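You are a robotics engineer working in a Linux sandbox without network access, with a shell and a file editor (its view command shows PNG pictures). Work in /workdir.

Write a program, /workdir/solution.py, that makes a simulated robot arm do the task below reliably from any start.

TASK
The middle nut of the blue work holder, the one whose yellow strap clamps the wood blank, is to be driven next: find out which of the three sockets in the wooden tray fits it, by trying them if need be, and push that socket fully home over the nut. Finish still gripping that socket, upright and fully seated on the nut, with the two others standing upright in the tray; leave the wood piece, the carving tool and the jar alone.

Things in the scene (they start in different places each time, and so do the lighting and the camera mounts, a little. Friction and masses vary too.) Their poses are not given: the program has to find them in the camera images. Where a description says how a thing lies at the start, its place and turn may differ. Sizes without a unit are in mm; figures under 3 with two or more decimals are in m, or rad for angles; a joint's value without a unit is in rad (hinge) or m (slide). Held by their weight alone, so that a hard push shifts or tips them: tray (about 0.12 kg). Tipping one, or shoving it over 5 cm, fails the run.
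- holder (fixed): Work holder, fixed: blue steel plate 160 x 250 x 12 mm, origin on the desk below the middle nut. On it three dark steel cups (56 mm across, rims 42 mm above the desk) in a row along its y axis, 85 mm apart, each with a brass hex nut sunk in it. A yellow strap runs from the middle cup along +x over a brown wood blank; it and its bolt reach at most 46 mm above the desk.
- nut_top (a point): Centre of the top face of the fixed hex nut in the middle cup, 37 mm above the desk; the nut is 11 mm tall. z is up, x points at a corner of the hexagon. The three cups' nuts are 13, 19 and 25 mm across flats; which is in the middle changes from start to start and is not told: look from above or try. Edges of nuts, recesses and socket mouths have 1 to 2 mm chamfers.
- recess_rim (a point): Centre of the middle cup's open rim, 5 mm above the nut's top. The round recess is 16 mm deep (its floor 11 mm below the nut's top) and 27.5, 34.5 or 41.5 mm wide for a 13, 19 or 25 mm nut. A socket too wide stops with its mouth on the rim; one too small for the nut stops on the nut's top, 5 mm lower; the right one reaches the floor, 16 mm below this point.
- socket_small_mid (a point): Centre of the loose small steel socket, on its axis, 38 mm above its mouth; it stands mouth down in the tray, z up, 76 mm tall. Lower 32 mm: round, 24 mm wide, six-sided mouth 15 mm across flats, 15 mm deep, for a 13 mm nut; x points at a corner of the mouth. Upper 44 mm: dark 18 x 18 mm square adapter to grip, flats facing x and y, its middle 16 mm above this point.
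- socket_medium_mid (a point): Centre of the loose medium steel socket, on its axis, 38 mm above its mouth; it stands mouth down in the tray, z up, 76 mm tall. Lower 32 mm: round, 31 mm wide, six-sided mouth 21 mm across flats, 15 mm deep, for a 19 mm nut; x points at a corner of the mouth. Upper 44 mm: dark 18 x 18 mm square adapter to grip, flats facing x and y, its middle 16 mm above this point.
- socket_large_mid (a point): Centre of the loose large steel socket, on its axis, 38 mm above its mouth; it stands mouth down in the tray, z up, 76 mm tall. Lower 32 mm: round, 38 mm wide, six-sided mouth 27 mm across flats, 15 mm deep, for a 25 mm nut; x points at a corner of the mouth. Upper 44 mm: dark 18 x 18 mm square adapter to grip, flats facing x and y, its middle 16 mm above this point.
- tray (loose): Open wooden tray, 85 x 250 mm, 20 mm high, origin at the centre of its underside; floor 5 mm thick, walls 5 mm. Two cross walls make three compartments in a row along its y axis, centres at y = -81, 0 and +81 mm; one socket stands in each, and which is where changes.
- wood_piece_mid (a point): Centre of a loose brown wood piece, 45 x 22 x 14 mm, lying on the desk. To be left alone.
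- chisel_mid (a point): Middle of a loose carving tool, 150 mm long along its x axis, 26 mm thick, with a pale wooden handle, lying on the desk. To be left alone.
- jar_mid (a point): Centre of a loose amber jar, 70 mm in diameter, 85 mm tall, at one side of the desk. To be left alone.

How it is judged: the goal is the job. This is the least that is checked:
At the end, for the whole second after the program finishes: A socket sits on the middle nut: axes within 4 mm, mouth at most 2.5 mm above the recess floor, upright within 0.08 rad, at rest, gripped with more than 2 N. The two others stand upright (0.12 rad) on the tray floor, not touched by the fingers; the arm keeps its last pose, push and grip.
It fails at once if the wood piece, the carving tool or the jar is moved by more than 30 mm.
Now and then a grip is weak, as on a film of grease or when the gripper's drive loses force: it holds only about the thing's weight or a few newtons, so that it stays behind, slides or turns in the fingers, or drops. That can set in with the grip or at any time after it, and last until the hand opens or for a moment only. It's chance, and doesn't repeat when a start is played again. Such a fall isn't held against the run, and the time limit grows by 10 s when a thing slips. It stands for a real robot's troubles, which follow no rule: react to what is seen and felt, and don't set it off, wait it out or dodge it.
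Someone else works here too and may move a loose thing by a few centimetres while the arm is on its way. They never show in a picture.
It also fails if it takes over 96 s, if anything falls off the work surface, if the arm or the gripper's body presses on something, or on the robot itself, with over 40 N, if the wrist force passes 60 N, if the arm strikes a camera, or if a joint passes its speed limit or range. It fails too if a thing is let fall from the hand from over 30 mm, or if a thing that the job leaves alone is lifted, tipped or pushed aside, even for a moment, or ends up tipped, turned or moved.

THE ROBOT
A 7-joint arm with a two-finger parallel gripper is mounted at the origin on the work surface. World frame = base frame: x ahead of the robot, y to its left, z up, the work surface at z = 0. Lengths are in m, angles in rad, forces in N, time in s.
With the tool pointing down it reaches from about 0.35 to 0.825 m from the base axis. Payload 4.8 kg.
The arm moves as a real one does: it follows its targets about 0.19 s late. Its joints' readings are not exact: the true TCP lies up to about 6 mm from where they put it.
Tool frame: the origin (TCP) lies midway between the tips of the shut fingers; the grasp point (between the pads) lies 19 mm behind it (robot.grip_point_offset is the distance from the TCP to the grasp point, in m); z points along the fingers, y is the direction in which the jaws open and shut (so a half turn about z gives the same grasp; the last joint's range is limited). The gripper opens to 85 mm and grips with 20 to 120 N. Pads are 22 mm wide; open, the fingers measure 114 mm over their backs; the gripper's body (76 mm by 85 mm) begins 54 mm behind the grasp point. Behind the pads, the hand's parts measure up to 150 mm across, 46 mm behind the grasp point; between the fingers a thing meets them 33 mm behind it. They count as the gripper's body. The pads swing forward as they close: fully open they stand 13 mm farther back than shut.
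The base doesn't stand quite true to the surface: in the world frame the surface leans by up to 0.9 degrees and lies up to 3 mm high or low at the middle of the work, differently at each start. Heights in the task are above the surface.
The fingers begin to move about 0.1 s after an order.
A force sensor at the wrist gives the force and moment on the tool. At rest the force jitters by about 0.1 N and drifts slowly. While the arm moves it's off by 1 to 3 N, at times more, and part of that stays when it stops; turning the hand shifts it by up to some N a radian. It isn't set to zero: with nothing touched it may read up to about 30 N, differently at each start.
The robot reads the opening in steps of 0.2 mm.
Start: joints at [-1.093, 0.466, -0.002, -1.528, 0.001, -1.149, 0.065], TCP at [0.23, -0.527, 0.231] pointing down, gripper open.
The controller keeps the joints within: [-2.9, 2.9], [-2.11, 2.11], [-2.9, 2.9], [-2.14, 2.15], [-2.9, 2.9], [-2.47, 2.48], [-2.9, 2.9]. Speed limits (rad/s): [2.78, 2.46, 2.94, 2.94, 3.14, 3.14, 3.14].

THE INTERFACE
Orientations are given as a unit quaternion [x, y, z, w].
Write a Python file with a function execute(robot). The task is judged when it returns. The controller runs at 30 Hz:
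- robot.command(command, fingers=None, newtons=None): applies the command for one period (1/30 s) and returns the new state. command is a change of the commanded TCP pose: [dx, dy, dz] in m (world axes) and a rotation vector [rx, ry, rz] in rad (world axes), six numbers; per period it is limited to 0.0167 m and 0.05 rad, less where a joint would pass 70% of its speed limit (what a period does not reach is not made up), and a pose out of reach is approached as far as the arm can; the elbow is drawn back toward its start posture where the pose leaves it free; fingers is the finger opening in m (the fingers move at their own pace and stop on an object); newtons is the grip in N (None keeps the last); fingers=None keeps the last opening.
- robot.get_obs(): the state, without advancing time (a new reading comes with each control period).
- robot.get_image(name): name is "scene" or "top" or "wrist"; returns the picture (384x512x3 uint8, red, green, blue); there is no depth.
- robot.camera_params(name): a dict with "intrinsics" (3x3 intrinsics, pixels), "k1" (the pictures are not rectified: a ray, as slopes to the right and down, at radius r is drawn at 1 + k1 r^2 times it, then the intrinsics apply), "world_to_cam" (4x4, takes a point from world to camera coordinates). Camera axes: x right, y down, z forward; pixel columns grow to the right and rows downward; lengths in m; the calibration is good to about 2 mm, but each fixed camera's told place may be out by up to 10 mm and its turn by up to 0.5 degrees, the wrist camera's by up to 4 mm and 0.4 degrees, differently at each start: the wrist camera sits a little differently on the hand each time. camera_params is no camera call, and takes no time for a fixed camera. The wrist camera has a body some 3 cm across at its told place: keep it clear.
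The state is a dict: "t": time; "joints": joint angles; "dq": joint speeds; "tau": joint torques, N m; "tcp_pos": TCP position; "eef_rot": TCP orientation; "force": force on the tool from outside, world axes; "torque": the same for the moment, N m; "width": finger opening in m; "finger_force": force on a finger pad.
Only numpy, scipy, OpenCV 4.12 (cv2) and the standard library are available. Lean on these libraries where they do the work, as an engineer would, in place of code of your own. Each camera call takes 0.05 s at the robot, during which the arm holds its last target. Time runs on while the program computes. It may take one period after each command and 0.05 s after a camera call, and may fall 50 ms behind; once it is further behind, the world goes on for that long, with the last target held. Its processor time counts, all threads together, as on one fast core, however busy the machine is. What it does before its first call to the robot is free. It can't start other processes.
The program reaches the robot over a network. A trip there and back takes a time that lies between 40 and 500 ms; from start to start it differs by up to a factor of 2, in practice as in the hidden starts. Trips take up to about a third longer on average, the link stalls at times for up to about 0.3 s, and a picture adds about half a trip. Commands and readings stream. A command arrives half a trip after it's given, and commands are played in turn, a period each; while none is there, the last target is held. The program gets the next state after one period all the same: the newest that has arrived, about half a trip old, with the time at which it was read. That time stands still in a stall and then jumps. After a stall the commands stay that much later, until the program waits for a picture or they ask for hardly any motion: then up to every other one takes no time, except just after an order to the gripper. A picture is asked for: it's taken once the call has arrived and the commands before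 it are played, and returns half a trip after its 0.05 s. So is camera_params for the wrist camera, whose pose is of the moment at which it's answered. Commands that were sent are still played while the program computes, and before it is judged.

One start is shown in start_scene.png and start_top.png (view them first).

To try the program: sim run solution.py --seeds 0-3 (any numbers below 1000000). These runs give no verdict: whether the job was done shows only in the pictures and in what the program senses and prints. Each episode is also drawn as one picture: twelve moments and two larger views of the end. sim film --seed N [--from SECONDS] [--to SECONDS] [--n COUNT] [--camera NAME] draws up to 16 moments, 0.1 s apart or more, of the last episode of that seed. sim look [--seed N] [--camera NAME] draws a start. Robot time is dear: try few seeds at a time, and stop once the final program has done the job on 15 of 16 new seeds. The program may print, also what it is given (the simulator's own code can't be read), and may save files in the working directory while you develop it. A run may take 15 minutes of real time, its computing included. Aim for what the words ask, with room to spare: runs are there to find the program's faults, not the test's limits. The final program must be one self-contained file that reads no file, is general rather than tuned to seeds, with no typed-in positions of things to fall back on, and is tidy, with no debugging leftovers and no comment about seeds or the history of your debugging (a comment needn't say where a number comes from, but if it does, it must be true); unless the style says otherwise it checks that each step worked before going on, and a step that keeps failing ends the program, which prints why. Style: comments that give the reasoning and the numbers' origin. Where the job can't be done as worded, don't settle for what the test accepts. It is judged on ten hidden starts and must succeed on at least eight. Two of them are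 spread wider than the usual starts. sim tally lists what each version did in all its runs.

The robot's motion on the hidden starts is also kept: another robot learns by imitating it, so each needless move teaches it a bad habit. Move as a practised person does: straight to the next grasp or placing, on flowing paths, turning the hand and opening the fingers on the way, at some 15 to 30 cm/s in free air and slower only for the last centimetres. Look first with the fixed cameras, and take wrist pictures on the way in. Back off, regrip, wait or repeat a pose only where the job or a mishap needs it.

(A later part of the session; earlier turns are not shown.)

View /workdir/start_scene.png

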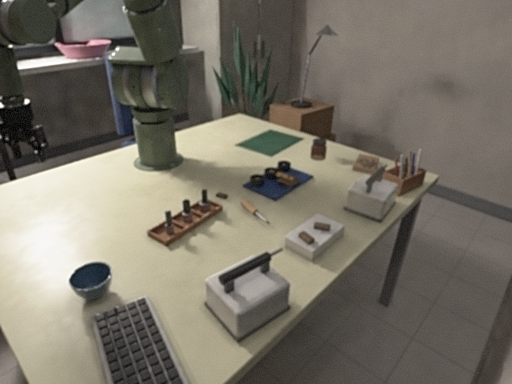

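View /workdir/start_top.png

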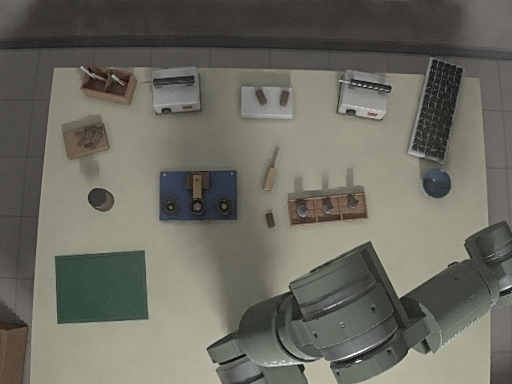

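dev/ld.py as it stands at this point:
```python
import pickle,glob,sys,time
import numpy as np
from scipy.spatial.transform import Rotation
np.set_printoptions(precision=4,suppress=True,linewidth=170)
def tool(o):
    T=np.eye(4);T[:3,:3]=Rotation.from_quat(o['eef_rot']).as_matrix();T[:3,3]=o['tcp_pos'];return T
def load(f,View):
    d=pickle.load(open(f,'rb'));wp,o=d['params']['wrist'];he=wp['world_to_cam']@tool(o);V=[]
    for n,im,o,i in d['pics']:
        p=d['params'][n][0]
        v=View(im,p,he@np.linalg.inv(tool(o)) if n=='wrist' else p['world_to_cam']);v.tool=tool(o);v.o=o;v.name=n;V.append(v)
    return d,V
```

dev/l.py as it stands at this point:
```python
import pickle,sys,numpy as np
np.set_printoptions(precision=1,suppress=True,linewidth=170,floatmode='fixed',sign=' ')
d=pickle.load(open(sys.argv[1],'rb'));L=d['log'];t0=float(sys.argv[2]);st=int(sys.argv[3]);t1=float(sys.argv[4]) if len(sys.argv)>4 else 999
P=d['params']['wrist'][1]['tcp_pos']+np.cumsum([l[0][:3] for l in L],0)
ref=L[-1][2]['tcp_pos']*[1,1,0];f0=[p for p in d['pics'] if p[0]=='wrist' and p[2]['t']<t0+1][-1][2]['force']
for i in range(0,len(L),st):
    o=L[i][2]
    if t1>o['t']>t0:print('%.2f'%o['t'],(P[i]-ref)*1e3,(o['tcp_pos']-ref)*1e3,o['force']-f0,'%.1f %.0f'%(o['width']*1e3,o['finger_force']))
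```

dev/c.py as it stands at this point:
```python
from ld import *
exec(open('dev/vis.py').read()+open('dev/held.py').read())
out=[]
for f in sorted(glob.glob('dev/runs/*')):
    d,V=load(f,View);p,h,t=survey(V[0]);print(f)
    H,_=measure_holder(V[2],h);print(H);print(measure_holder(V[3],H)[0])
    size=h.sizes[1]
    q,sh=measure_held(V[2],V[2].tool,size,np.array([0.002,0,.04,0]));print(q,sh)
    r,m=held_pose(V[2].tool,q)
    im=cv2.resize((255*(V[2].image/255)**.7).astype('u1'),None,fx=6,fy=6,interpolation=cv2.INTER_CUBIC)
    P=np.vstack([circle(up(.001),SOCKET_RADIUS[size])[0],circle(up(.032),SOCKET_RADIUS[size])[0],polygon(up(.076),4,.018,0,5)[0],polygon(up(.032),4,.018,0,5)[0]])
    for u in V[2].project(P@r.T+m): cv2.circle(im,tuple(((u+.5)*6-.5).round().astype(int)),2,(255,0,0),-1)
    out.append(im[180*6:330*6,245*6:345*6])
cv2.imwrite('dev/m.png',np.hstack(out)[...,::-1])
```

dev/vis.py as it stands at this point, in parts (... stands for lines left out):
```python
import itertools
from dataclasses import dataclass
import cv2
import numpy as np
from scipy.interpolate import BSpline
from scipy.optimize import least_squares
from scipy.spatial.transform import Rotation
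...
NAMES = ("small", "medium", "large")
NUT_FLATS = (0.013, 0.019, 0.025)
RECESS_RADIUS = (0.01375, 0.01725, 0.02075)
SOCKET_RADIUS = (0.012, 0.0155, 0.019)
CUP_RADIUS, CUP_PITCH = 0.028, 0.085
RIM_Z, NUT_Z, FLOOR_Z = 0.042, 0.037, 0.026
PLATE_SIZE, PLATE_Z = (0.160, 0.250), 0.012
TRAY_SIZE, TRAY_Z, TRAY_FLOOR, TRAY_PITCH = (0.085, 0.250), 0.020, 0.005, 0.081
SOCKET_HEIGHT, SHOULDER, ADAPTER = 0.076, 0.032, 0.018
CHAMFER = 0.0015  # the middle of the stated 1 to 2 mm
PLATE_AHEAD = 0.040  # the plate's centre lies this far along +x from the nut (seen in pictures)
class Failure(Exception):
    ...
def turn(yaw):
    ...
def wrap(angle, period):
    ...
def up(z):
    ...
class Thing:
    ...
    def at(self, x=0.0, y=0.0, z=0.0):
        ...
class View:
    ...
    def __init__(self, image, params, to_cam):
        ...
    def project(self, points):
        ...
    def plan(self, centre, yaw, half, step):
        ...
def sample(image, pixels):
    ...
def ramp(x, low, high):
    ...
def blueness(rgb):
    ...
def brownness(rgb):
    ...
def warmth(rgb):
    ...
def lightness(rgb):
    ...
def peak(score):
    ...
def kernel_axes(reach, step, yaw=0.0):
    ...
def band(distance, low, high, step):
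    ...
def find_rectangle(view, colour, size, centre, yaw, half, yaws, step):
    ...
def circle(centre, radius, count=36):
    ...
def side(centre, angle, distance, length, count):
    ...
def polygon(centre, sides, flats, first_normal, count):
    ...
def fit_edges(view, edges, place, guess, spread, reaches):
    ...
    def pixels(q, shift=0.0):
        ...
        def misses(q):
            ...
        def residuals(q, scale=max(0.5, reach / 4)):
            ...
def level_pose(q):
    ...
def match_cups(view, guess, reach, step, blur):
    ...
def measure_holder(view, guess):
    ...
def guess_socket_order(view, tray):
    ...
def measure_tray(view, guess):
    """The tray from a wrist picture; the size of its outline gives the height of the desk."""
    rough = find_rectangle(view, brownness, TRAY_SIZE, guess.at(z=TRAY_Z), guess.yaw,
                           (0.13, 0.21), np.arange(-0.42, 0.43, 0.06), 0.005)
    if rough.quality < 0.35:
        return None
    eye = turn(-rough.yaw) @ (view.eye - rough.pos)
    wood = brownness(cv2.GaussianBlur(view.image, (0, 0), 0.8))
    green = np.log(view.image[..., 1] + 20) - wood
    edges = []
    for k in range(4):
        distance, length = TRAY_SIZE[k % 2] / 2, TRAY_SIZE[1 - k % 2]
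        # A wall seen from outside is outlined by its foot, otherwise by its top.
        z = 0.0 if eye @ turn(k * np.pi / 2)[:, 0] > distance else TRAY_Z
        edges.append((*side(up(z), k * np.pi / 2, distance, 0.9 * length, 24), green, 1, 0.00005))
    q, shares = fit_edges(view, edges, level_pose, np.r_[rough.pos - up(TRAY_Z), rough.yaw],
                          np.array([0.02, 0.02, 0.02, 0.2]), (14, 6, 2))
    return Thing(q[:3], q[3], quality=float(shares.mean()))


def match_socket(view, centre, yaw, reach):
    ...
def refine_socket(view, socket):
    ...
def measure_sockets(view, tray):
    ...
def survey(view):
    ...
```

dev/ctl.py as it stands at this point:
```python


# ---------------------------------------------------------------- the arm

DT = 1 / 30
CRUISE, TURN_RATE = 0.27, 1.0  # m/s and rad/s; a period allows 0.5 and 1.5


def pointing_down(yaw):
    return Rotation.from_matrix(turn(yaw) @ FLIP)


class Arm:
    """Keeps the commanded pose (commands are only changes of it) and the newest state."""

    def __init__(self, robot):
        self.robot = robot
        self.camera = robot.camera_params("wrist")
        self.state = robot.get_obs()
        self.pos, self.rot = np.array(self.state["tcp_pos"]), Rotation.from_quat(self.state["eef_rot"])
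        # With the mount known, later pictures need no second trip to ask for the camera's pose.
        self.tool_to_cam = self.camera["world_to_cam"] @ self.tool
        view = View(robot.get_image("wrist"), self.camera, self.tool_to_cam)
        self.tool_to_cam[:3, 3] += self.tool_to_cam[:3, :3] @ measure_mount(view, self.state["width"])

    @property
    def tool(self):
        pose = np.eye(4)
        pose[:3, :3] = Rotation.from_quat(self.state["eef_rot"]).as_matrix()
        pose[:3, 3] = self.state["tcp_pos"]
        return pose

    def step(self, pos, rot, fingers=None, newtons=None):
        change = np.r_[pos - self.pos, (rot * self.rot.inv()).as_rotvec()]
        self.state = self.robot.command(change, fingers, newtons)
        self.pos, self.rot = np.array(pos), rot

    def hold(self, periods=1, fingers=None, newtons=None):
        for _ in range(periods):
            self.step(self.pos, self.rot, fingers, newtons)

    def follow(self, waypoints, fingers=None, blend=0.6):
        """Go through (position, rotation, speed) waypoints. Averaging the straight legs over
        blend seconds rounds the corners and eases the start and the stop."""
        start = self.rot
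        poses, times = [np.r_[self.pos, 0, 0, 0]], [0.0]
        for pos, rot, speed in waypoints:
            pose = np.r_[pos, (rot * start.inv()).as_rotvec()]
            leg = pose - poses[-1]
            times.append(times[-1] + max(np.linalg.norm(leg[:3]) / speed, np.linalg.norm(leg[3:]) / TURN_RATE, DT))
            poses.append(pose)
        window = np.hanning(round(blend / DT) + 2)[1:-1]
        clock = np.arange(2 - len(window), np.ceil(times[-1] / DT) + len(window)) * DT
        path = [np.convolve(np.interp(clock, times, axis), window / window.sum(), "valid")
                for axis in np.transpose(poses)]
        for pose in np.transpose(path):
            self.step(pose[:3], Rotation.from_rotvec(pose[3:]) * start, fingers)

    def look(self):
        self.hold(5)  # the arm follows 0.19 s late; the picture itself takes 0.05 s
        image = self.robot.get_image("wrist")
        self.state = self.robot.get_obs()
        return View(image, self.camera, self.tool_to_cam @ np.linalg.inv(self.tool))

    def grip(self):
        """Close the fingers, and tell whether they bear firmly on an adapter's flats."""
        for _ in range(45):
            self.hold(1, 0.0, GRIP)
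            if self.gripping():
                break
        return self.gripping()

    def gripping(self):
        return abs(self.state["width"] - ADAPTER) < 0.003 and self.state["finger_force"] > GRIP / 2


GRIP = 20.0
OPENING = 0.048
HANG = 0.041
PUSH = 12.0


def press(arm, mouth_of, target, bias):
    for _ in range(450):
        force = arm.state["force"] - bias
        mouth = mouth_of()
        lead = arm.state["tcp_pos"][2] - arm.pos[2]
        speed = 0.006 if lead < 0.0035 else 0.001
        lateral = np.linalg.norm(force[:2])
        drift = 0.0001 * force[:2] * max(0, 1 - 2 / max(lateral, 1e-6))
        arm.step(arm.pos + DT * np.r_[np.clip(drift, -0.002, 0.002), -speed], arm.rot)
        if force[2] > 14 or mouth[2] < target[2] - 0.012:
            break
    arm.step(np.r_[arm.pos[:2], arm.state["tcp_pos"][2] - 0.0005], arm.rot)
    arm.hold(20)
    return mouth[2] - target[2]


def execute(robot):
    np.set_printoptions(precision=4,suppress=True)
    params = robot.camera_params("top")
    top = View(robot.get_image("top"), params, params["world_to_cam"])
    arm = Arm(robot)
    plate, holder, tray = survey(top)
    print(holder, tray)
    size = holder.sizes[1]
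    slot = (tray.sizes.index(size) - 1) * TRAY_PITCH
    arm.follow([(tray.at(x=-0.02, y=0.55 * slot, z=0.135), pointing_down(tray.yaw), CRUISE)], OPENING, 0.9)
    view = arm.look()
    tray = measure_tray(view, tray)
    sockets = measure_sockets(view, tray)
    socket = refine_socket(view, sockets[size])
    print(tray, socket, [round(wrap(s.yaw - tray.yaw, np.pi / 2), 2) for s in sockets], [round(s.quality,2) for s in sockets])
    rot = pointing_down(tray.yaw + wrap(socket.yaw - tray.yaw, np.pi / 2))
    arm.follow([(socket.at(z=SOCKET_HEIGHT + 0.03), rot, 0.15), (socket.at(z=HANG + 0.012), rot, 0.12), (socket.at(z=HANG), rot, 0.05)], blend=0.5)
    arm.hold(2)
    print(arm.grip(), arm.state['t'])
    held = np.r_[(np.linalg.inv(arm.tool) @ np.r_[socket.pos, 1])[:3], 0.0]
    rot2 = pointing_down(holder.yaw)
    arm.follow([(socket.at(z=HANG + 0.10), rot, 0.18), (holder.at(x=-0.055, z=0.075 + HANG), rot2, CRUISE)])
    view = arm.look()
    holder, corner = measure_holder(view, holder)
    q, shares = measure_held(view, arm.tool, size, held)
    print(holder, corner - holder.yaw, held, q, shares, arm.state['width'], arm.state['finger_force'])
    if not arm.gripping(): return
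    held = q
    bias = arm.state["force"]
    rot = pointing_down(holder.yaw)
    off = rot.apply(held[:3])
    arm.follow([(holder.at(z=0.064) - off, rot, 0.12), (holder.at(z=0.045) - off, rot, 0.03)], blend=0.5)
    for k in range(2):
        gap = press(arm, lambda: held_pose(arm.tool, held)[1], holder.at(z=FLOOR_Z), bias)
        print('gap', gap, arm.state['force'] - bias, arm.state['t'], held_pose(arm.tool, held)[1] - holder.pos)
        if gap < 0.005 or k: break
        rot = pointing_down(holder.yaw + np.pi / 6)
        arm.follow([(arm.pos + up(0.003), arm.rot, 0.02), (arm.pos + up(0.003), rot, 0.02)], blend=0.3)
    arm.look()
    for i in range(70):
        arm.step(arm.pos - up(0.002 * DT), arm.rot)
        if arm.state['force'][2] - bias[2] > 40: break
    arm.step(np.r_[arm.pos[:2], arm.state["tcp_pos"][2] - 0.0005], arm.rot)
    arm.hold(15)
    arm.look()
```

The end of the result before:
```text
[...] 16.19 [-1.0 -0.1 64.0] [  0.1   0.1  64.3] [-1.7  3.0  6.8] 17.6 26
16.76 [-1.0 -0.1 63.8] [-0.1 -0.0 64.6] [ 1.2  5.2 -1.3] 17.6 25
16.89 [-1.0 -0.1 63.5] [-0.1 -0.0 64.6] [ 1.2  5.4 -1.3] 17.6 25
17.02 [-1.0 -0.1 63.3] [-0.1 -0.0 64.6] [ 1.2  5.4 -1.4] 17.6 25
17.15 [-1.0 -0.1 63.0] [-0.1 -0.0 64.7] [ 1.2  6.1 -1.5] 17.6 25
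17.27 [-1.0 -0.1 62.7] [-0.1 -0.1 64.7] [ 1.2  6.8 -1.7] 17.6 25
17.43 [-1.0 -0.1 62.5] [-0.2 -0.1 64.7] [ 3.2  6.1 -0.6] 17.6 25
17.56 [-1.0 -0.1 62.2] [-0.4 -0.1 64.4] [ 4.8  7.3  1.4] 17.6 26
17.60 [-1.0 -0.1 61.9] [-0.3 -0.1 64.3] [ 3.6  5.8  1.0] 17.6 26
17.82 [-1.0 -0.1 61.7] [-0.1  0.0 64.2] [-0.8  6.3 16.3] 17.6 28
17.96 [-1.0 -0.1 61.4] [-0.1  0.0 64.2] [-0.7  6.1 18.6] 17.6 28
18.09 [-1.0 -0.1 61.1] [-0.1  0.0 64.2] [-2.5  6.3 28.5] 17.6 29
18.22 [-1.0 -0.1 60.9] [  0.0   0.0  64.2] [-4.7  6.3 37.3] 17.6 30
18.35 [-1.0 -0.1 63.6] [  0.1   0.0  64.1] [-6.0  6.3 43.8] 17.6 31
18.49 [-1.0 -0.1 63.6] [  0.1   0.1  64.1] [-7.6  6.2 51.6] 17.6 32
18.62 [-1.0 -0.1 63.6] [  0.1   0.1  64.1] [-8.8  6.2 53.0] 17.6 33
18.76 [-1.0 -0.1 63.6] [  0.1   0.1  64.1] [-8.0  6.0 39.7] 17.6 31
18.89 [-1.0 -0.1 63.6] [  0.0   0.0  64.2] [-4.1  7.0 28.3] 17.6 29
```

```bash
cd /workdir; cat > dev/c.py <<'E'
from ld import *
exec(open('dev/vis.py').read()+open('dev/held.py').read())
out=[]
for f in sorted(glob.glob('dev/runs/*')):
    d,V=load(f,View);p,h,t=survey(V[0]);print(f)
    for v,pic in zip(V[2:4],d['pics'][2:4]):
        i=pic[3];print(' dq',v.o['dq'],v.o['t'])
        for l in d['log'][i-3:i+8]: print('    %.3f'%l[2]['t'],(l[2]['tcp_pos']-v.o['tcp_pos'])*1e3) if f.endswith('44050.pkl') else 0
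    T=measure_tray(V[2],t);im=V[2].image.astype('u1').copy()
    for z in(0,.02):
        P=np.array([T.at(x*.0425,y*.125,z) for x,y in((1,1),(1,-1),(-1,-1),(-1,1))])
        for u in V[2].project(P):cv2.circle(im,tuple(u.round().astype(int)),1,(255,0,0),-1)
    out.append(cv2.resize(im[:300],None,fx=1.8,fy=1.8))
cv2.imwrite('dev/m.png',np.vstack([np.hstack(out[:2]),np.hstack(out[2:])])[...,::-1])
E
python3 dev/c.py
```

View /workdir/dev/m.png

```text
dev/runs/34739.pkl
 dq [ 0.0317  0.0177 -0.0326  0.0201  0.0289 -0.0025 -0.021 ] 5.7083
 dq [-0.0072 -0.0017  0.0017  0.0001 -0.0022  0.0051 -0.0004] 11.4167
dev/runs/44050.pkl
 dq [ 0.0387  0.013  -0.0351  0.0168  0.0255 -0.0013 -0.0191] 4.4667
    3.983 [-7.703  -5.6301  2.1344]
    4.017 [-5.6573 -3.224   1.4049]
    4.050 [-4.0174 -1.2223  0.7165]
    4.817 [-0.0593  0.9574 -0.7617]
    4.842 [-0.0462  0.9599 -0.7541]
    4.883 [-0.0419  0.9836 -0.7717]
    4.917 [-0.0123  1.0209 -0.762 ]
    4.942 [ 0.0164  1.0246 -0.7318]
    4.975 [ 0.0142  1.0388 -0.7253]
    5.017 [ 0.0258  1.0658 -0.7303]
    5.042 [ 0.0222  1.114  -0.7352]
 dq [ 0.0303  0.037  -0.0424  0.0001  0.0381  0.0028 -0.0177] 10.0833
    9.617 [  6.7686 -12.9564   3.4136]
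    9.650 [ 5.4062 -8.9602  3.1286]
    9.683 [ 4.3274 -5.8426  2.9299]
    10.175 [-1.2244  0.2901 -1.1844]
    10.217 [-1.5318  0.5691 -1.4623]
    10.242 [-1.6746  0.6556 -1.5737]
    10.283 [-1.7921  0.843  -1.6014]
    10.308 [-1.8571  0.9228 -1.6077]
    10.350 [-1.8926  0.982  -1.6039]
    10.383 [-1.9516  1.0201 -1.627 ]
    10.417 [-2.0012  1.051  -1.6282]
dev/runs/7584.pkl
 dq [ 0.0407  0.0135 -0.0398  0.0181  0.0263 -0.0011 -0.018 ] 4.425
 dq [ 0.0244  0.0136 -0.0201 -0.0003 -0.0007  0.0029  0.0006] 9.8
dev/runs/80909.pkl
 dq [ 0.0513  0.0177 -0.0524  0.0221  0.0295 -0.0004 -0.0246] 5.1
 dq [-0.01   -0.001   0.0003 -0.0007  0.0003  0.0058 -0.0032] 10.025
```

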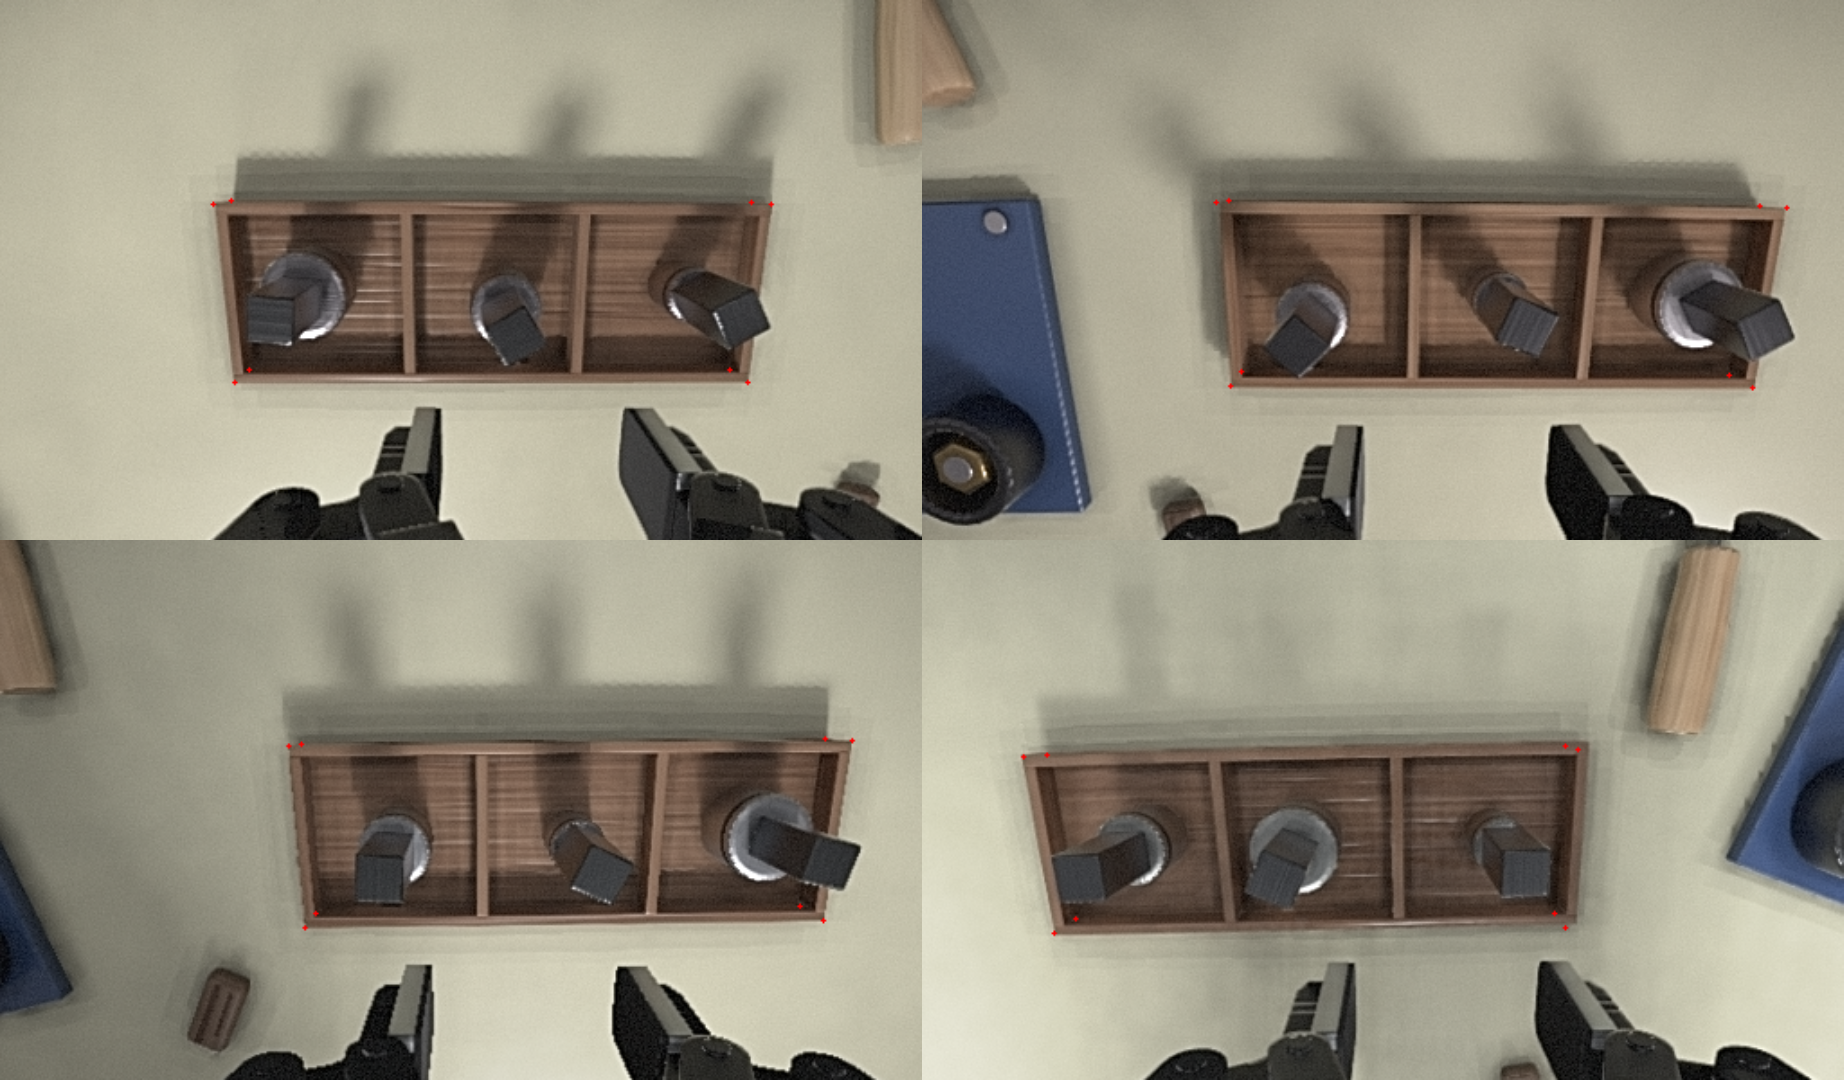

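```bash
cd /workdir; mkdir -p dev/old; mv dev/runs/* dev/old/; python3 - <<'E'
s=open('dev/vis.py').read()
s=s.replace("green = np.log(view.image[..., 1] + 20) - wood","green = 0.5 * np.log(view.image[..., 1] + 20) - wood").replace("(14, 6, 2)","(22, 12, 5, 2)")
open('dev/vis.py','w').write(s)
s=open('dev/ctl.py').read()
s=s.replace("GRIP = 20.0","GRIP = 60.0").replace("HANG = 0.041","HANG = 0.039")
s=s.replace("speed = 0.006 if lead < 0.0035 else 0.001","speed = np.clip((0.003 - lead) / 0.3, 0.0007, 0.004)").replace("force[2] > 14","force[2] > 15")
s=s.replace('arm.state["tcp_pos"][2] - 0.0005], arm.rot)\n    arm.hold(20)','arm.state["tcp_pos"][2] - 0.0002], arm.rot)\n    arm.hold(20)')
s=s.replace('''    view = arm.look()
    holder, corner''','''    view = arm.look()
    print('A', measure_holder(view, holder)[0])
    arm.hold(15)
    view = arm.look()
    holder, corner''')
s=s.replace('''(holder.at(z=0.045) - off, rot, 0.03)], blend=0.5)
''','''(holder.at(z=0.048) - off, rot, 0.03)], blend=0.5)
    arm.hold(10)
    view = arm.look()
    print('C', measure_holder(view, holder)[0], held_pose(arm.tool, held)[1])
''')
a=s.index("    for i in range(70)")
s=s[:a]+"    print('D', measure_holder(view, holder)[0], held_pose(arm.tool, held)[1])\n"
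s=s.replace("    arm.look()\n","    view = arm.look()\n")
open('dev/ctl.py','w').write(s)
E
cat dev/vis.py dev/held.py dev/ctl.py dev/wrapper.py > dev/t.py; sim run dev/t.py --seeds 6,8,101,122 | grep -v drawn | sed 's/np.float64//g'; for f in dev/runs/*; do echo $f; python3 dev/l.py $f 14.5 7; done
```

```text
seed 6: ran (26.77 s, 0.92 s of it while the program computed)
  peaks (forces smoothed over 0.04 s; joint_speed as a share of its limit): {'wrist_N': 32.08, 'joint_speed': 0.31}
  printed:
    Thing(pos=array([0.4721, 0.1993, 0.    ]), yaw=(-0.0717641631497586), sizes=(2, 1, 0), quality=0.7662584781646729) Thing(pos=array([ 0.52, -0.14,  0.  ]), yaw=(-0.08999999999999991), sizes=(2, 0, 1), quality=0.6686455011367798)
    Thing(pos=array([ 0.52  , -0.1299, -0.0007]), yaw=(-0.09420456123175391), sizes=(), quality=0.875) Thing(pos=array([ 0.5232, -0.0473,  0.0043]), yaw=(-0.8460034699091141), sizes=(1,), quality=1.7731804847717285) [(-0.39), (-0.79), (0.52)] [1.36, 1.77, 1.87]
    True 7.3167
    A Thing(pos=array([ 0.4707,  0.2035, -0.0007]), yaw=(-0.0689756775870752), sizes=(2, 1, 0), quality=0.8148148148148148)
    Thing(pos=array([0.4722, 0.2071, 0.0015]), yaw=(-0.06962370544153348), sizes=(2, 1, 0), quality=0.8055555555555555) -0.050691546170172144 [-0.0008  0.0005  0.0405  0.    ] [-0.0017  0.0003  0.0416 -0.0217] [1.  1.  0.5] 0.017271 58.465754985809326
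    C Thing(pos=array([0.472 , 0.2072, 0.0011]), yaw=(-0.06866165302792257), sizes=(2, 1, 0), quality=0.7337962962962963) [0.4724 0.2067 0.05  ]
    gap -0.0021278012937588422 [-10.3212  -2.8926  14.4341] 24.7 [0.0007 0.0001 0.0239]
    D Thing(pos=array([0.4754, 0.2045, 0.0028]), yaw=(-0.06127801961982399), sizes=(2, 1, 0), quality=0.4513888888888889) [0.473  0.2072 0.0254]
    /workdir/dev/runs/44050.pkl
seed 8: ran (26.17 s, 0.84 s of it while the program computed)
  peaks (forces smoothed over 0.04 s; joint_speed as a share of its limit): {'wrist_N': 28.6, 'joint_speed': 0.26}
  printed:
    Thing(pos=array([0.4242, 0.1854, 0.    ]), yaw=(0.17411771490462336), sizes=(2, 1, 0), quality=0.7913451194763184) Thing(pos=array([ 0.47, -0.21,  0.  ]), yaw=(-0.08999999999999989), sizes=(2, 0, 1), quality=0.8026516437530518)
    Thing(pos=array([ 0.4708, -0.1988, -0.0026]), yaw=(-0.07679671379447323), sizes=(), quality=0.8854166666666666) Thing(pos=array([ 0.475 , -0.1205,  0.0024]), yaw=(-0.13116481573526276), sizes=(1,), quality=1.81853449344635) [(-0.39), (0.0), (-0.13)] [1.6, 1.82, 2.06]
    True 6.9333
    A Thing(pos=array([ 0.4172,  0.1911, -0.0044]), yaw=(0.1689743490294992), sizes=(2, 1, 0), quality=0.8287037037037037)
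    Thing(pos=array([ 0.4216,  0.1934, -0.0008]), yaw=(0.17357104025977987), sizes=(2, 1, 0), quality=0.8564814814814814) 0.004870591364974336 [ 0.003  -0.0003  0.0392  0.    ] [-0.0011  0.0005  0.0411 -0.0063] [1. 1. 1.] 0.017271 58.50705564022064
    C Thing(pos=array([ 0.4197,  0.1927, -0.002 ]), yaw=(0.1732091393199567), sizes=(2, 1, 0), quality=0.7337962962962963) [0.4214 0.1928 0.0477]
    gap 0.009579953905951528 [-8.0008 -1.4045 -1.1624] 19.35 [-0.0004 -0.0004  0.0345]
    gap 0.004937198011624903 [-12.8488   1.1351   8.9047] 24.0833 [-0.001  -0.0006  0.0304]
    D Thing(pos=array([ 0.4265,  0.1945, -0.0014]), yaw=(0.21094094359513627), sizes=(1, 2, 0), quality=0.44444444444444436) [0.4212 0.1929 0.0304]
    /workdir/dev/runs/7584.pkl
seed 101: ran (27.93 s, 0.69 s of it while the program computed)
  peaks (forces smoothed over 0.04 s; joint_speed as a share of its limit): {'wrist_N': 45.29, 'joint_speed': 0.44}
  printed:
    Thing(pos=array([ 0.5521, -0.3195,  0.    ]), yaw=(0.06000000000000042), sizes=(1, 2, 0), quality=0.7936708927154541) Thing(pos=array([0.456 , 0.3106, 0.    ]), yaw=(-0.08999999999999991), sizes=(1, 0, 2), quality=0.8394935131072998)
    Thing(pos=array([ 0.4547,  0.3147, -0.0069]), yaw=(-0.07634885889588043), sizes=(), quality=0.8333333333333334) Thing(pos=array([ 0.4552,  0.4031, -0.0019]), yaw=(-0.6865915539899405), sizes=(2,), quality=1.7716429233551025) [(0.39), (0.39), (-0.65)] [1.49, 1.74, 1.77]
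    True 8.3
    A Thing(pos=array([ 0.5523, -0.3123, -0.0018]), yaw=(0.06623789620190884), sizes=(1, 2, 0), quality=0.8680555555555557)
    Thing(pos=array([ 0.5511, -0.3131, -0.0015]), yaw=(0.06146171575132922), sizes=(1, 2, 0), quality=0.8541666666666666) 0.012817477585725767 [-0.0002  0.0001  0.0402  0.    ] [-0.0006 -0.0001  0.047   0.0053] [0.92 1.   1.  ] 0.016929 65.23531079292297
    C Thing(pos=array([ 0.5507, -0.312 , -0.0023]), yaw=(0.06358263348164689), sizes=(1, 2, 0), quality=0.7546296296296297) [ 0.5523 -0.3138  0.0476]
    gap 0.008194997432917763 [-1.2128  9.3374 18.3683] 21.5167 [ 0.0006 -0.0004  0.0339]
    gap 0.0008951579610374134 [ 4.2916  8.0729 23.8411] 26.0167 [-0.0006  0.0011  0.0268]
    D Thing(pos=array([ 0.5451, -0.3088, -0.0002]), yaw=(0.06327708202691419), sizes=(1, 2, 0), quality=0.5023148148148148) [ 0.5505 -0.3121  0.0252]
    /workdir/dev/runs/84965.pkl
seed 122: ran (23.28 s, 0.77 s of it while the program computed)
  peaks (forces smoothed over 0.04 s; joint_speed as a share of its limit): {'wrist_N': 30.22, 'joint_speed': 0.2}
  printed:
    Thing(pos=array([0.5172, 0.2041, 0.    ]), yaw=(-0.17408290929397244), sizes=(2, 0, 1), quality=0.8647103309631348) Thing(pos=array([ 0.64, -0.15,  0.  ]), yaw=(-0.23999999999999994), sizes=(0, 1, 2), quality=0.5201165080070496)
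    Thing(pos=array([ 0.6573, -0.1419, -0.0022]), yaw=(-0.2552404514624221), sizes=(), quality=0.9270833333333334) Thing(pos=array([ 0.6321, -0.2109,  0.0028]), yaw=(0.02165651809606439), sizes=(0,), quality=1.6130943298339844) [(0.26), (0.39), (0.65)] [1.61, 1.97, 1.96]
    True 6.2833
    A Thing(pos=array([ 0.5283,  0.2104, -0.0052]), yaw=(-0.17915517889180183), sizes=(2, 0, 1), quality=0.8842592592592592)
    Thing(pos=array([ 0.5289,  0.2108, -0.0034]), yaw=(-0.17548756973051957), sizes=(2, 0, 1), quality=0.8865740740740741) 0.033899935611501314 [0.0026 0.0003 0.039  0.    ] [0.002  0.0005 0.0408 0.0063] [1.     1.     0.8333] 0.017271 58.4210604429245
    C Thing(pos=array([ 0.5297,  0.2112, -0.0026]), yaw=(-0.17605033300220685), sizes=(2, 0, 1), quality=0.8101851851851852) [0.5309 0.2086 0.046 ]
    gap -0.0029902434898022405 [-5.519   6.5516 27.0981] 21.3833 [-0.0001  0.0003  0.0229]
    D Thing(pos=array([ 0.5297,  0.2115, -0.0026]), yaw=(-0.17704537516556915), sizes=(2, 0, 1), quality=0.8101851851851852) [0.5288 0.2111 0.0195]
    /workdir/dev/runs/80785.pkl
4 run
dev/runs/44050.pkl
14.57 [-0.5 -0.0 88.8] [-0.3 -0.4 90.8] [ 0.1  0.1  0.2] 17.3 58
14.80 [-0.5 -0.0 87.9] [-0.5 -0.5 89.7] [-0.0  0.2  0.2] 17.3 58
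15.03 [-0.5 -0.0 87.2] [-0.3 -0.4 89.4] [ 0.3  0.1  0.3] 17.3 58
15.27 [-0.5 -0.0 86.5] [-0.4 -0.4 88.4] [ 0.1  0.3  0.1] 17.3 58
15.50 [-0.5 -0.0 85.7] [-0.4 -0.4 87.7] [ 0.2  0.2  0.2] 17.3 58
15.72 [-0.5 -0.0 85.0] [-0.3 -0.4 87.1] [ 0.2  0.4  0.2] 17.3 58
15.96 [-0.5 -0.0 84.2] [-0.4 -0.5 86.2] [ 0.1  0.1 -0.0] 17.3 58
16.19 [-0.5 -0.0 83.4] [-0.4 -0.5 85.5] [ 0.0  0.0  0.1] 17.3 58
16.43 [-0.5 -0.0 82.7] [-0.3 -0.4 84.8] [ 0.3  0.2  0.1] 17.3 58
16.67 [-0.5 -0.0 82.0] [-0.4 -0.4 84.0] [ 0.2  0.1  0.1] 17.3 58
16.90 [-0.5 -0.0 81.2] [-0.4 -0.4 83.3] [ 0.1  0.0  0.3] 17.3 58
17.05 [-0.5 -0.0 80.5] [-0.3 -0.4 82.8] [ 0.0  0.1  0.1] 17.3 58
17.37 [-0.5 -0.0 79.8] [-0.4 -0.5 81.8] [-0.1  0.2  0.1] 17.3 58
17.60 [-0.5 -0.0 79.1] [-0.3 -0.4 81.4] [-0.1  0.2  0.1] 17.3 58
17.83 [-0.5 -0.0 78.5] [-0.3 -0.4 80.5] [ 0.1  0.2  0.0] 17.3 58
18.06 [-0.5 -0.0 77.7] [-0.4 -0.5 79.6] [ 0.0  0.3  0.2] 17.3 58
18.30 [-0.5 -0.0 76.9] [-0.3 -0.4 79.0] [ 0.0  0.2  0.3] 17.3 58
18.53 [-0.5 -0.0 76.2] [-0.3 -0.4 78.2] [ 0.0  0.4  0.2] 17.3 58
18.75 [-0.5 -0.0 75.4] [-0.3 -0.4 77.5] [ 0.1  0.2  0.1] 17.3 58
19.00 [-0.5 -0.0 74.7] [-0.2 -0.4 76.8] [-0.2  0.1  0.1] 17.3 58
19.23 [-0.5 -0.0 74.0] [-0.1 -0.3 76.0] [-0.0  0.3  0.0] 17.3 58
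19.47 [-0.5 -0.0 73.2] [-0.0 -0.3 75.3] [ 0.1  0.3  0.2] 17.3 58
19.69 [-0.5 -0.0 72.6] [-0.0 -0.2 74.7] [-0.8  0.7  1.4] 17.3 59
19.93 [-0.5 -0.0 71.9] [-0.1 -0.1 73.9] [-2.4  0.8  0.6] 17.3 59
20.15 [-0.5 -0.0 71.1] [-0.0 -0.1 73.3] [-3.7  1.4  1.0] 17.3 59
20.40 [-0.6 -0.0 70.6] [-0.0 -0.1 72.6] [-5.5  1.1  1.3] 17.3 59
20.63 [-0.7  0.0 69.9] [ 0.0 -0.1 72.2] [-5.8  0.6  1.4] 17.3 59
20.86 [-0.8  0.0 69.4] [ 0.0 -0.1 71.7] [-6.5  0.1  1.4] 17.3 59
21.10 [-0.9  0.0 68.8] [ 0.1 -0.0 71.0] [-7.1 -0.7  1.5] 17.3 59
21.32 [-1.0  0.0 68.2] [ 0.1 -0.0 70.5] [-8.1 -1.1  1.7] 17.3 59
21.57 [-1.2 -0.0 67.6] [  0.1   0.0  70.0] [-9.3 -1.9  2.0] 17.3 59
21.79 [-1.3 -0.0 67.1] [  0.1   0.1  69.5] [-9.9 -2.6  2.2] 17.3 59
22.03 [-1.5 -0.1 66.6] [  0.2   0.1  69.1] [-11.1  -3.2   2.2] 17.3 59
22.27 [-1.8 -0.2 66.2] [  0.2   0.1  68.7] [-12.5  -4.1   2.6] 17.3 59
22.49 [-2.0 -0.2 65.8] [  0.2   0.1  68.4] [-13.6  -4.7   2.7] 17.3 59
22.73 [-2.3 -0.3 65.5] [  0.4   0.2  68.1] [-14.5  -5.1   2.6] 17.3 59
22.97 [-2.6 -0.4 65.2] [  0.3   0.1  67.7] [-12.0  -3.6   2.4] 17.3 59
23.20 [-2.8 -0.5 64.9] [  0.2   0.2  67.5] [-10.7  -5.2   2.1] 17.3 59
23.43 [-3.0 -0.6 64.6] [  0.1   0.1  67.2] [-10.2  -4.5   1.9] 17.3 59
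23.67 [-3.2 -0.7 64.3] [  0.1   0.1  67.1] [-10.8  -4.4   7.6] 17.3 60
23.90 [-3.4 -0.7 64.1] [  0.1   0.1  67.0] [-11.5  -4.3  13.9] 17.3 61
24.12 [-3.5 -0.8 66.8] [  0.1   0.0  67.0] [-12.3  -4.3  19.8] 17.3 61
24.36 [-3.5 -0.8 66.8] [  0.0   0.0  66.9] [-11.9  -3.5  21.0] 17.3 62
24.59 [-3.5 -0.8 66.8] [  0.0   0.0  67.0] [-10.6  -3.3  15.5] 17.3 61
24.83 [-3.5 -0.8 66.8] [-0.0  0.0 67.0] [-10.4  -2.7  13.5] 17.3 61
dev/runs/7584.pkl
14.66 [  1.2   0.2  84.8] [ 1.2 -0.3 86.8] [-0.2  0.0 -0.2] 17.3 59
14.88 [  1.2   0.2  84.3] [  1.8   0.0  86.5] [-0.3 -0.2 -0.6] 17.3 59
15.12 [  1.2   0.2  83.6] [ 1.6 -0.1 85.5] [-0.1 -0.1 -0.3] 17.3 59
15.36 [  1.2   0.2  82.8] [ 1.4 -0.2 84.9] [-0.2  0.0 -0.2] 17.3 59
15.59 [  1.2   0.2  82.1] [ 1.2 -0.2 84.2] [-0.4  0.2 -0.3] 17.3 58
15.81 [  1.2   0.2  81.4] [ 1.1 -0.4 83.4] [-0.1 -0.1 -0.2] 17.3 59
16.06 [  1.2   0.2  80.6] [ 1.0 -0.4 82.7] [-0.2  0.0 -0.1] 17.3 59
16.29 [  1.2   0.2  80.0] [  1.9   0.1  82.3] [-0.2 -0.1 -0.3] 17.3 58
16.52 [  1.2   0.2  79.4] [  1.9   0.1  81.5] [-0.4  0.2 -0.2] 17.3 58
16.76 [  1.2   0.2  78.7] [  1.8   0.0  80.8] [-0.1  0.1 -0.2] 17.3 58
16.98 [  1.2   0.2  78.1] [  1.8   0.0  80.2] [-0.3  0.0 -0.1] 17.3 59
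17.22 [  1.2   0.2  77.4] [  1.7   0.0  79.5] [-0.1  0.1 -0.1] 17.3 58
17.45 [  1.2   0.2  76.7] [  1.8   0.0  78.8] [-0.2  0.0 -0.1] 17.3 58
17.60 [  1.2   0.2  76.1] [  1.8   0.0  78.4] [-0.4 -0.0 -0.3] 17.3 58
17.93 [  1.2   0.2  75.4] [  1.8   0.0  77.6] [-0.6 -0.5  0.6] 17.3 59
18.16 [  1.2   0.2  74.8] [  1.7   0.0  77.2] [-3.4 -1.0  4.6] 17.3 59
18.39 [  1.2   0.2  74.3] [ 1.4 -0.1 76.5] [-7.9 -1.8 11.4] 17.3 60
18.62 [  1.0   0.2  73.7] [ 1.2 -0.2 75.9] [-9.9 -2.2 14.8] 17.3 60
18.86 [  1.0   0.2  75.6] [ 1.0 -0.1 75.0] [-10.2  -2.7   1.7] 17.3 59
19.09 [  1.0   0.2  75.6] [ 0.9 -0.1 74.7] [-9.1 -1.7 -0.8] 17.3 59
19.32 [  1.0   0.2  75.6] [ 0.9 -0.1 74.8] [-8.2 -1.5 -1.4] 17.3 59
19.56 [  1.0   0.2  77.0] [ 0.8 -0.2 74.8] [-7.7 -1.3 -1.4] 17.3 59
19.78 [  1.0   0.2  78.6] [ 0.8 -0.2 74.8] [-7.3 -1.1 -1.3] 17.3 59
20.02 [  1.0   0.2  78.6] [ 0.8 -0.2 74.9] [-7.0 -3.3 -0.4] 17.3 59
20.26 [  1.0   0.2  78.6] [  0.7   1.3  75.7] [-6.6 -8.1 -0.7] 17.3 59
20.49 [  1.0   0.1  77.9] [  0.8   2.0  77.2] [-2.2 -1.0  1.7] 17.3 59
20.73 [  0.9   0.1  77.0] [  1.1   1.9  77.6] [-1.1 -0.0  1.4] 17.3 59
20.96 [  0.9   0.1  76.1] [  0.8   1.1  77.4] [ 0.1  0.3 -0.2] 17.3 59
21.19 [  0.9   0.1  75.3] [ 1.9 -1.7 77.9] [-5.0  4.0  5.4] 17.3 60
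21.42 [  0.9   0.1  75.1] [ 1.5 -1.9 78.2] [ 0.1  0.4 -0.4] 17.3 59
21.66 [  0.9   0.1  74.7] [-1.1 -1.8 75.9] [-0.4  1.0  0.1] 17.3 59
21.89 [  0.9   0.1  73.7] [-0.2 -1.1 74.9] [-1.8  1.2 -0.2] 17.3 59
22.12 [  0.9   0.1  72.9] [ 0.3 -0.5 75.1] [-4.7  0.9  0.8] 17.3 59
22.34 [  0.8   0.2  72.2] [ 0.4 -0.4 74.3] [-6.2  1.7  0.7] 17.3 59
22.58 [  0.7   0.2  71.4] [ 0.2 -0.5 73.3] [-5.6  1.7  0.9] 17.3 59
22.82 [  0.7   0.2  70.6] [ 0.2 -0.4 72.7] [-5.6  1.3  0.9] 17.3 59
23.06 [  0.6   0.2  69.9] [ 0.2 -0.4 71.9] [-6.5  1.5  6.1] 17.3 60
23.28 [  0.5   0.3  69.2] [ 0.1 -0.4 71.4] [-8.1  1.7 13.9] 17.3 61
23.51 [  0.4   0.3  71.0] [-0.2 -0.2 70.8] [-10.4   2.6  15.3] 17.3 61
23.75 [  0.4   0.3  71.0] [-0.5 -0.2 70.1] [-11.5   2.4  13.6] 17.3 61
23.99 [  0.4   0.3  71.0] [-0.4 -0.1 70.5] [-12.8   1.3   8.6] 17.3 61
24.22 [  0.4   0.3  71.0] [-0.1 -0.0 70.9] [-13.0   0.8   8.5] 17.3 60
dev/runs/80785.pkl
14.62 [ 0.2 -0.3 80.5] [ 0.9 -0.4 82.5] [ 0.0 -0.1  0.3] 17.3 58
14.85 [ 0.2 -0.3 79.6] [ 0.1 -0.9 81.3] [ 0.0  0.0 -0.2] 17.3 58
15.08 [ 0.2 -0.3 78.7] [ 0.2 -0.8 80.6] [ 0.2 -0.1 -0.1] 17.3 58
15.32 [ 0.2 -0.3 77.8] [ 0.3 -0.7 79.7] [ 0.0  0.3 -0.0] 17.3 58
15.55 [ 0.2 -0.3 77.0] [ 0.5 -0.7 78.9] [-0.2  0.1 -0.1] 17.3 58
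15.78 [ 0.2 -0.3 76.2] [ 0.7 -0.6 78.2] [ 0.1  0.2  0.1] 17.3 58
16.02 [ 0.2 -0.3 75.4] [ 0.4 -0.7 77.2] [-0.1  0.0 -0.3] 17.3 58
16.25 [ 0.2 -0.3 74.5] [-0.1 -1.0 76.2] [-0.1 -0.0  0.2] 17.3 58
16.48 [ 0.2 -0.3 73.6] [ 0.1 -0.9 75.4] [ 0.0 -0.0  0.1] 17.3 58
16.72 [ 0.2 -0.3 72.7] [ 0.3 -0.8 74.6] [ 0.1  0.0 -0.2] 17.3 58
16.95 [ 0.2 -0.3 71.8] [ 0.5 -0.7 73.8] [-0.1  0.1 -0.0] 17.3 58
17.18 [ 0.2 -0.3 71.0] [ 0.7 -0.6 73.0] [-0.1  0.3 -0.2] 17.3 58
17.42 [ 0.2 -0.3 70.2] [ 0.6 -0.6 72.2] [ 0.0 -0.3 -0.2] 17.3 58
17.65 [ 0.2 -0.3 69.3] [-0.0 -0.9 71.1] [ 0.1 -0.1  0.1] 17.3 58
17.88 [ 0.2 -0.3 68.4] [ 0.1 -0.8 70.4] [ 0.1  0.1 -0.1] 17.3 58
18.12 [ 0.2 -0.3 67.7] [ 0.3 -0.8 69.6] [ 0.1  0.0  0.1] 17.3 58
18.35 [ 0.2 -0.3 66.9] [ 0.4 -0.6 68.9] [-0.5  0.7  0.9] 17.3 59
18.58 [ 0.2 -0.3 66.2] [ 0.5 -0.4 68.3] [-2.1  1.8  3.6] 17.3 59
18.82 [ 0.1 -0.3 65.5] [ 0.5 -0.3 67.4] [-2.7  4.2  0.7] 17.3 59
19.05 [ 0.1 -0.2 64.6] [-0.1 -0.3 66.1] [-1.4  5.5  1.1] 17.3 59
19.28 [ 0.1 -0.2 63.6] [-0.0 -0.1 65.4] [-2.1  4.5  1.2] 17.3 59
19.52 [ 0.1 -0.1 62.7] [ 0.1 -0.0 64.6] [-2.8  4.0  1.0] 17.3 59
19.75 [ 0.0 -0.0 61.9] [ 0.1 -0.1 63.7] [-3.1  6.4  1.4] 17.3 59
19.98 [-0.0  0.1 60.9] [-0.1 -0.1 62.7] [-2.2  6.0  1.4] 17.3 59
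20.22 [-0.1  0.2 60.0] [-0.1 -0.0 61.8] [-2.1  5.5  1.1] 17.3 59
20.45 [-0.1  0.2 59.1] [-0.2  0.0 60.9] [-1.7  4.6  0.8] 17.3 59
20.68 [-0.1  0.3 58.2] [ 0.0 -0.0 60.4] [-5.3  7.3 16.8] 17.3 61
20.92 [-0.1  0.3 60.2] [  0.1   0.0  60.3] [-8.4  7.1 29.9] 17.3 63
21.15 [-0.1  0.3 60.2] [ 0.1 -0.0 60.3] [-7.8  6.9 27.3] 17.3 63
21.38 [-0.1  0.3 60.2] [-0.0 -0.0 60.3] [-5.6  6.7 26.9] 17.3 62
dev/runs/84965.pkl
14.68 [  0.6  -1.3 101.3] [-11.3  -3.2 109.1] [-0.3  0.1 -0.0] 16.9 65
14.92 [ 0.6 -1.3 95.1] [ -1.6  -1.5 104.2] [ 0.3  0.2 -0.0] 16.9 65
15.15 [ 0.6 -1.3 93.5] [ -0.1  -2.0 100.6] [ 0.2 -0.0  0.2] 16.9 65
15.38 [ 0.6 -1.3 93.5] [ 1.6 -2.3 95.9] [-0.2 -0.1 -0.0] 16.9 65
15.62 [ 0.6 -1.3 93.5] [ 2.3 -2.4 95.1] [-0.1  0.0  0.1] 16.9 65
16.22 [ 0.6 -1.3 92.8] [ 0.9 -1.6 94.1] [ 0.2 -0.1  0.0] 16.9 65
16.45 [ 0.6 -1.3 91.9] [ 0.9 -1.6 94.1] [-0.1 -0.2 -0.2] 16.9 65
16.68 [ 0.6 -1.3 91.5] [ 1.7 -1.8 94.0] [ 0.3 -0.2  0.3] 16.9 65
16.92 [ 0.6 -1.3 90.7] [ 0.6 -1.2 92.0] [-0.0 -0.1 -0.3] 16.9 65
17.15 [ 0.6 -1.3 89.8] [ 0.8 -1.2 91.6] [-0.2 -0.0  0.2] 16.9 65
17.38 [ 0.6 -1.3 89.0] [ 1.2 -1.2 91.0] [-0.1 -0.1 -0.0] 16.9 65
17.62 [ 0.6 -1.3 88.2] [ 0.9 -2.0 90.2] [-0.0 -0.1  0.1] 16.9 65
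17.84 [ 0.6 -1.3 87.4] [ 1.1 -2.1 89.6] [ 0.5 -0.1  0.2] 16.9 65
18.08 [ 0.6 -1.3 86.6] [ 0.3 -1.7 88.3] [-0.1 -0.3 -0.1] 16.9 65
18.32 [ 0.6 -1.3 85.7] [ 0.5 -1.9 87.7] [ 0.0  0.1  0.1] 16.9 65
18.55 [ 0.6 -1.3 85.0] [ 0.7 -2.2 87.0] [-0.1 -0.5 -0.2] 16.9 65
18.78 [ 0.6 -1.3 84.2] [ 1.1 -2.0 86.3] [-0.3 -0.4 -0.0] 16.9 65
19.02 [ 0.6 -1.3 83.4] [ 0.3 -1.6 85.1] [ 0.0 -0.0 -0.2] 16.9 65
19.25 [ 0.6 -1.3 82.5] [ 0.5 -1.7 84.5] [-0.1 -0.1 -0.0] 16.9 65
19.48 [ 0.6 -1.3 81.7] [ 0.8 -1.8 83.7] [-0.2 -0.1 -0.2] 16.9 65
19.72 [ 0.6 -1.3 80.9] [ 1.0 -1.9 83.0] [-0.3 -0.2 -0.2] 16.9 65
19.95 [ 0.6 -1.3 80.2] [ 0.9 -1.8 82.1] [-0.0 -0.1  0.1] 16.9 65
20.18 [ 0.6 -1.3 79.3] [ 0.6 -1.2 81.0] [-0.1 -0.1 -0.2] 16.9 65
20.43 [ 0.6 -1.3 78.4] [ 0.6 -1.6 80.5] [ 0.2  3.3  4.8] 16.9 66
20.66 [ 0.6 -1.2 77.8] [ 0.8 -1.7 79.9] [  0.3   6.6  11.5] 16.9 67
20.88 [ 0.6 -1.2 79.4] [ 1.0 -1.7 79.6] [-0.8  8.5 17.2] 16.9 68
21.12 [ 0.6 -1.2 79.4] [ 1.0 -1.8 79.3] [-1.1  9.3 18.3] 16.9 68
21.35 [ 0.6 -1.2 79.4] [ 1.1 -1.7 79.3] [-1.3  9.4 18.2] 16.9 68
21.57 [ 0.6 -1.2 79.5] [ 1.0 -1.7 79.3] [-1.2  9.2 18.2] 16.9 68
21.82 [ 0.6 -1.2 82.1] [ 1.0 -1.7 79.3] [-1.2  9.1 18.2] 16.9 68
22.04 [ 0.6 -1.2 82.4] [ 1.1 -1.7 79.3] [-0.5  9.3 17.3] 16.9 68
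22.28 [ 0.6 -1.2 82.4] [ 0.9 -0.1 77.9] [ 4.4 -8.2  2.4] 16.9 65
22.52 [ 0.6 -1.2 82.3] [  0.5   0.5  78.4] [ 4.5 -6.3 -0.1] 16.9 65
22.76 [ 0.7 -1.3 81.4] [  0.1   1.0  78.8] [ 4.2 -4.6  0.2] 16.9 65
22.99 [ 0.7 -1.3 80.4] [  0.0   1.0  78.7] [ 4.0 -3.6  0.2] 16.9 65
23.22 [ 0.8 -1.3 79.5] [-0.9 -0.9 79.1] [ 7.1  4.4  6.2] 16.9 66
23.44 [ 1.0 -1.3 78.6] [-1.1 -0.7 79.3] [ 9.4  2.9  5.3] 16.9 66
23.68 [ 1.1 -1.2 77.6] [-1.6 -0.6 79.1] [ 12.2   1.6  12.9] 16.9 67
23.93 [ 1.4 -1.2 76.7] [-1.2 -0.2 77.7] [ 13.8   0.8   3.7] 16.9 66
24.15 [ 1.7 -1.2 75.8] [-1.1 -0.1 76.6] [ 13.7   0.9   3.8] 16.9 66
24.39 [ 2.0 -1.2 74.8] [-1.0 -0.2 75.7] [ 12.9   1.0   3.3] 16.9 66
24.62 [ 2.2 -1.2 73.9] [-0.9 -0.1 74.7] [ 12.5   1.0   3.3] 16.9 66
24.85 [ 2.4 -1.1 73.0] [-0.8 -0.1 73.7] [ 11.9   1.2   3.1] 16.9 66
25.09 [ 2.7 -1.1 72.0] [-0.7 -0.0 72.7] [ 11.4   1.1   3.2] 16.9 66
25.32 [ 2.9 -1.1 71.1] [-0.3 -0.0 72.3] [  8.7   5.2  18.4] 16.9 68
25.55 [ 2.9 -1.1 72.1] [-0.1  0.0 72.2] [  5.6   8.8  31.3] 16.9 70
25.79 [ 2.9 -1.1 72.1] [-0.0  0.0 72.2] [  5.5   7.4  22.3] 16.9 69
26.02 [ 2.9 -1.1 72.1] [-0.0  0.0 72.2] [  4.3   8.1  23.8] 16.9 69
```

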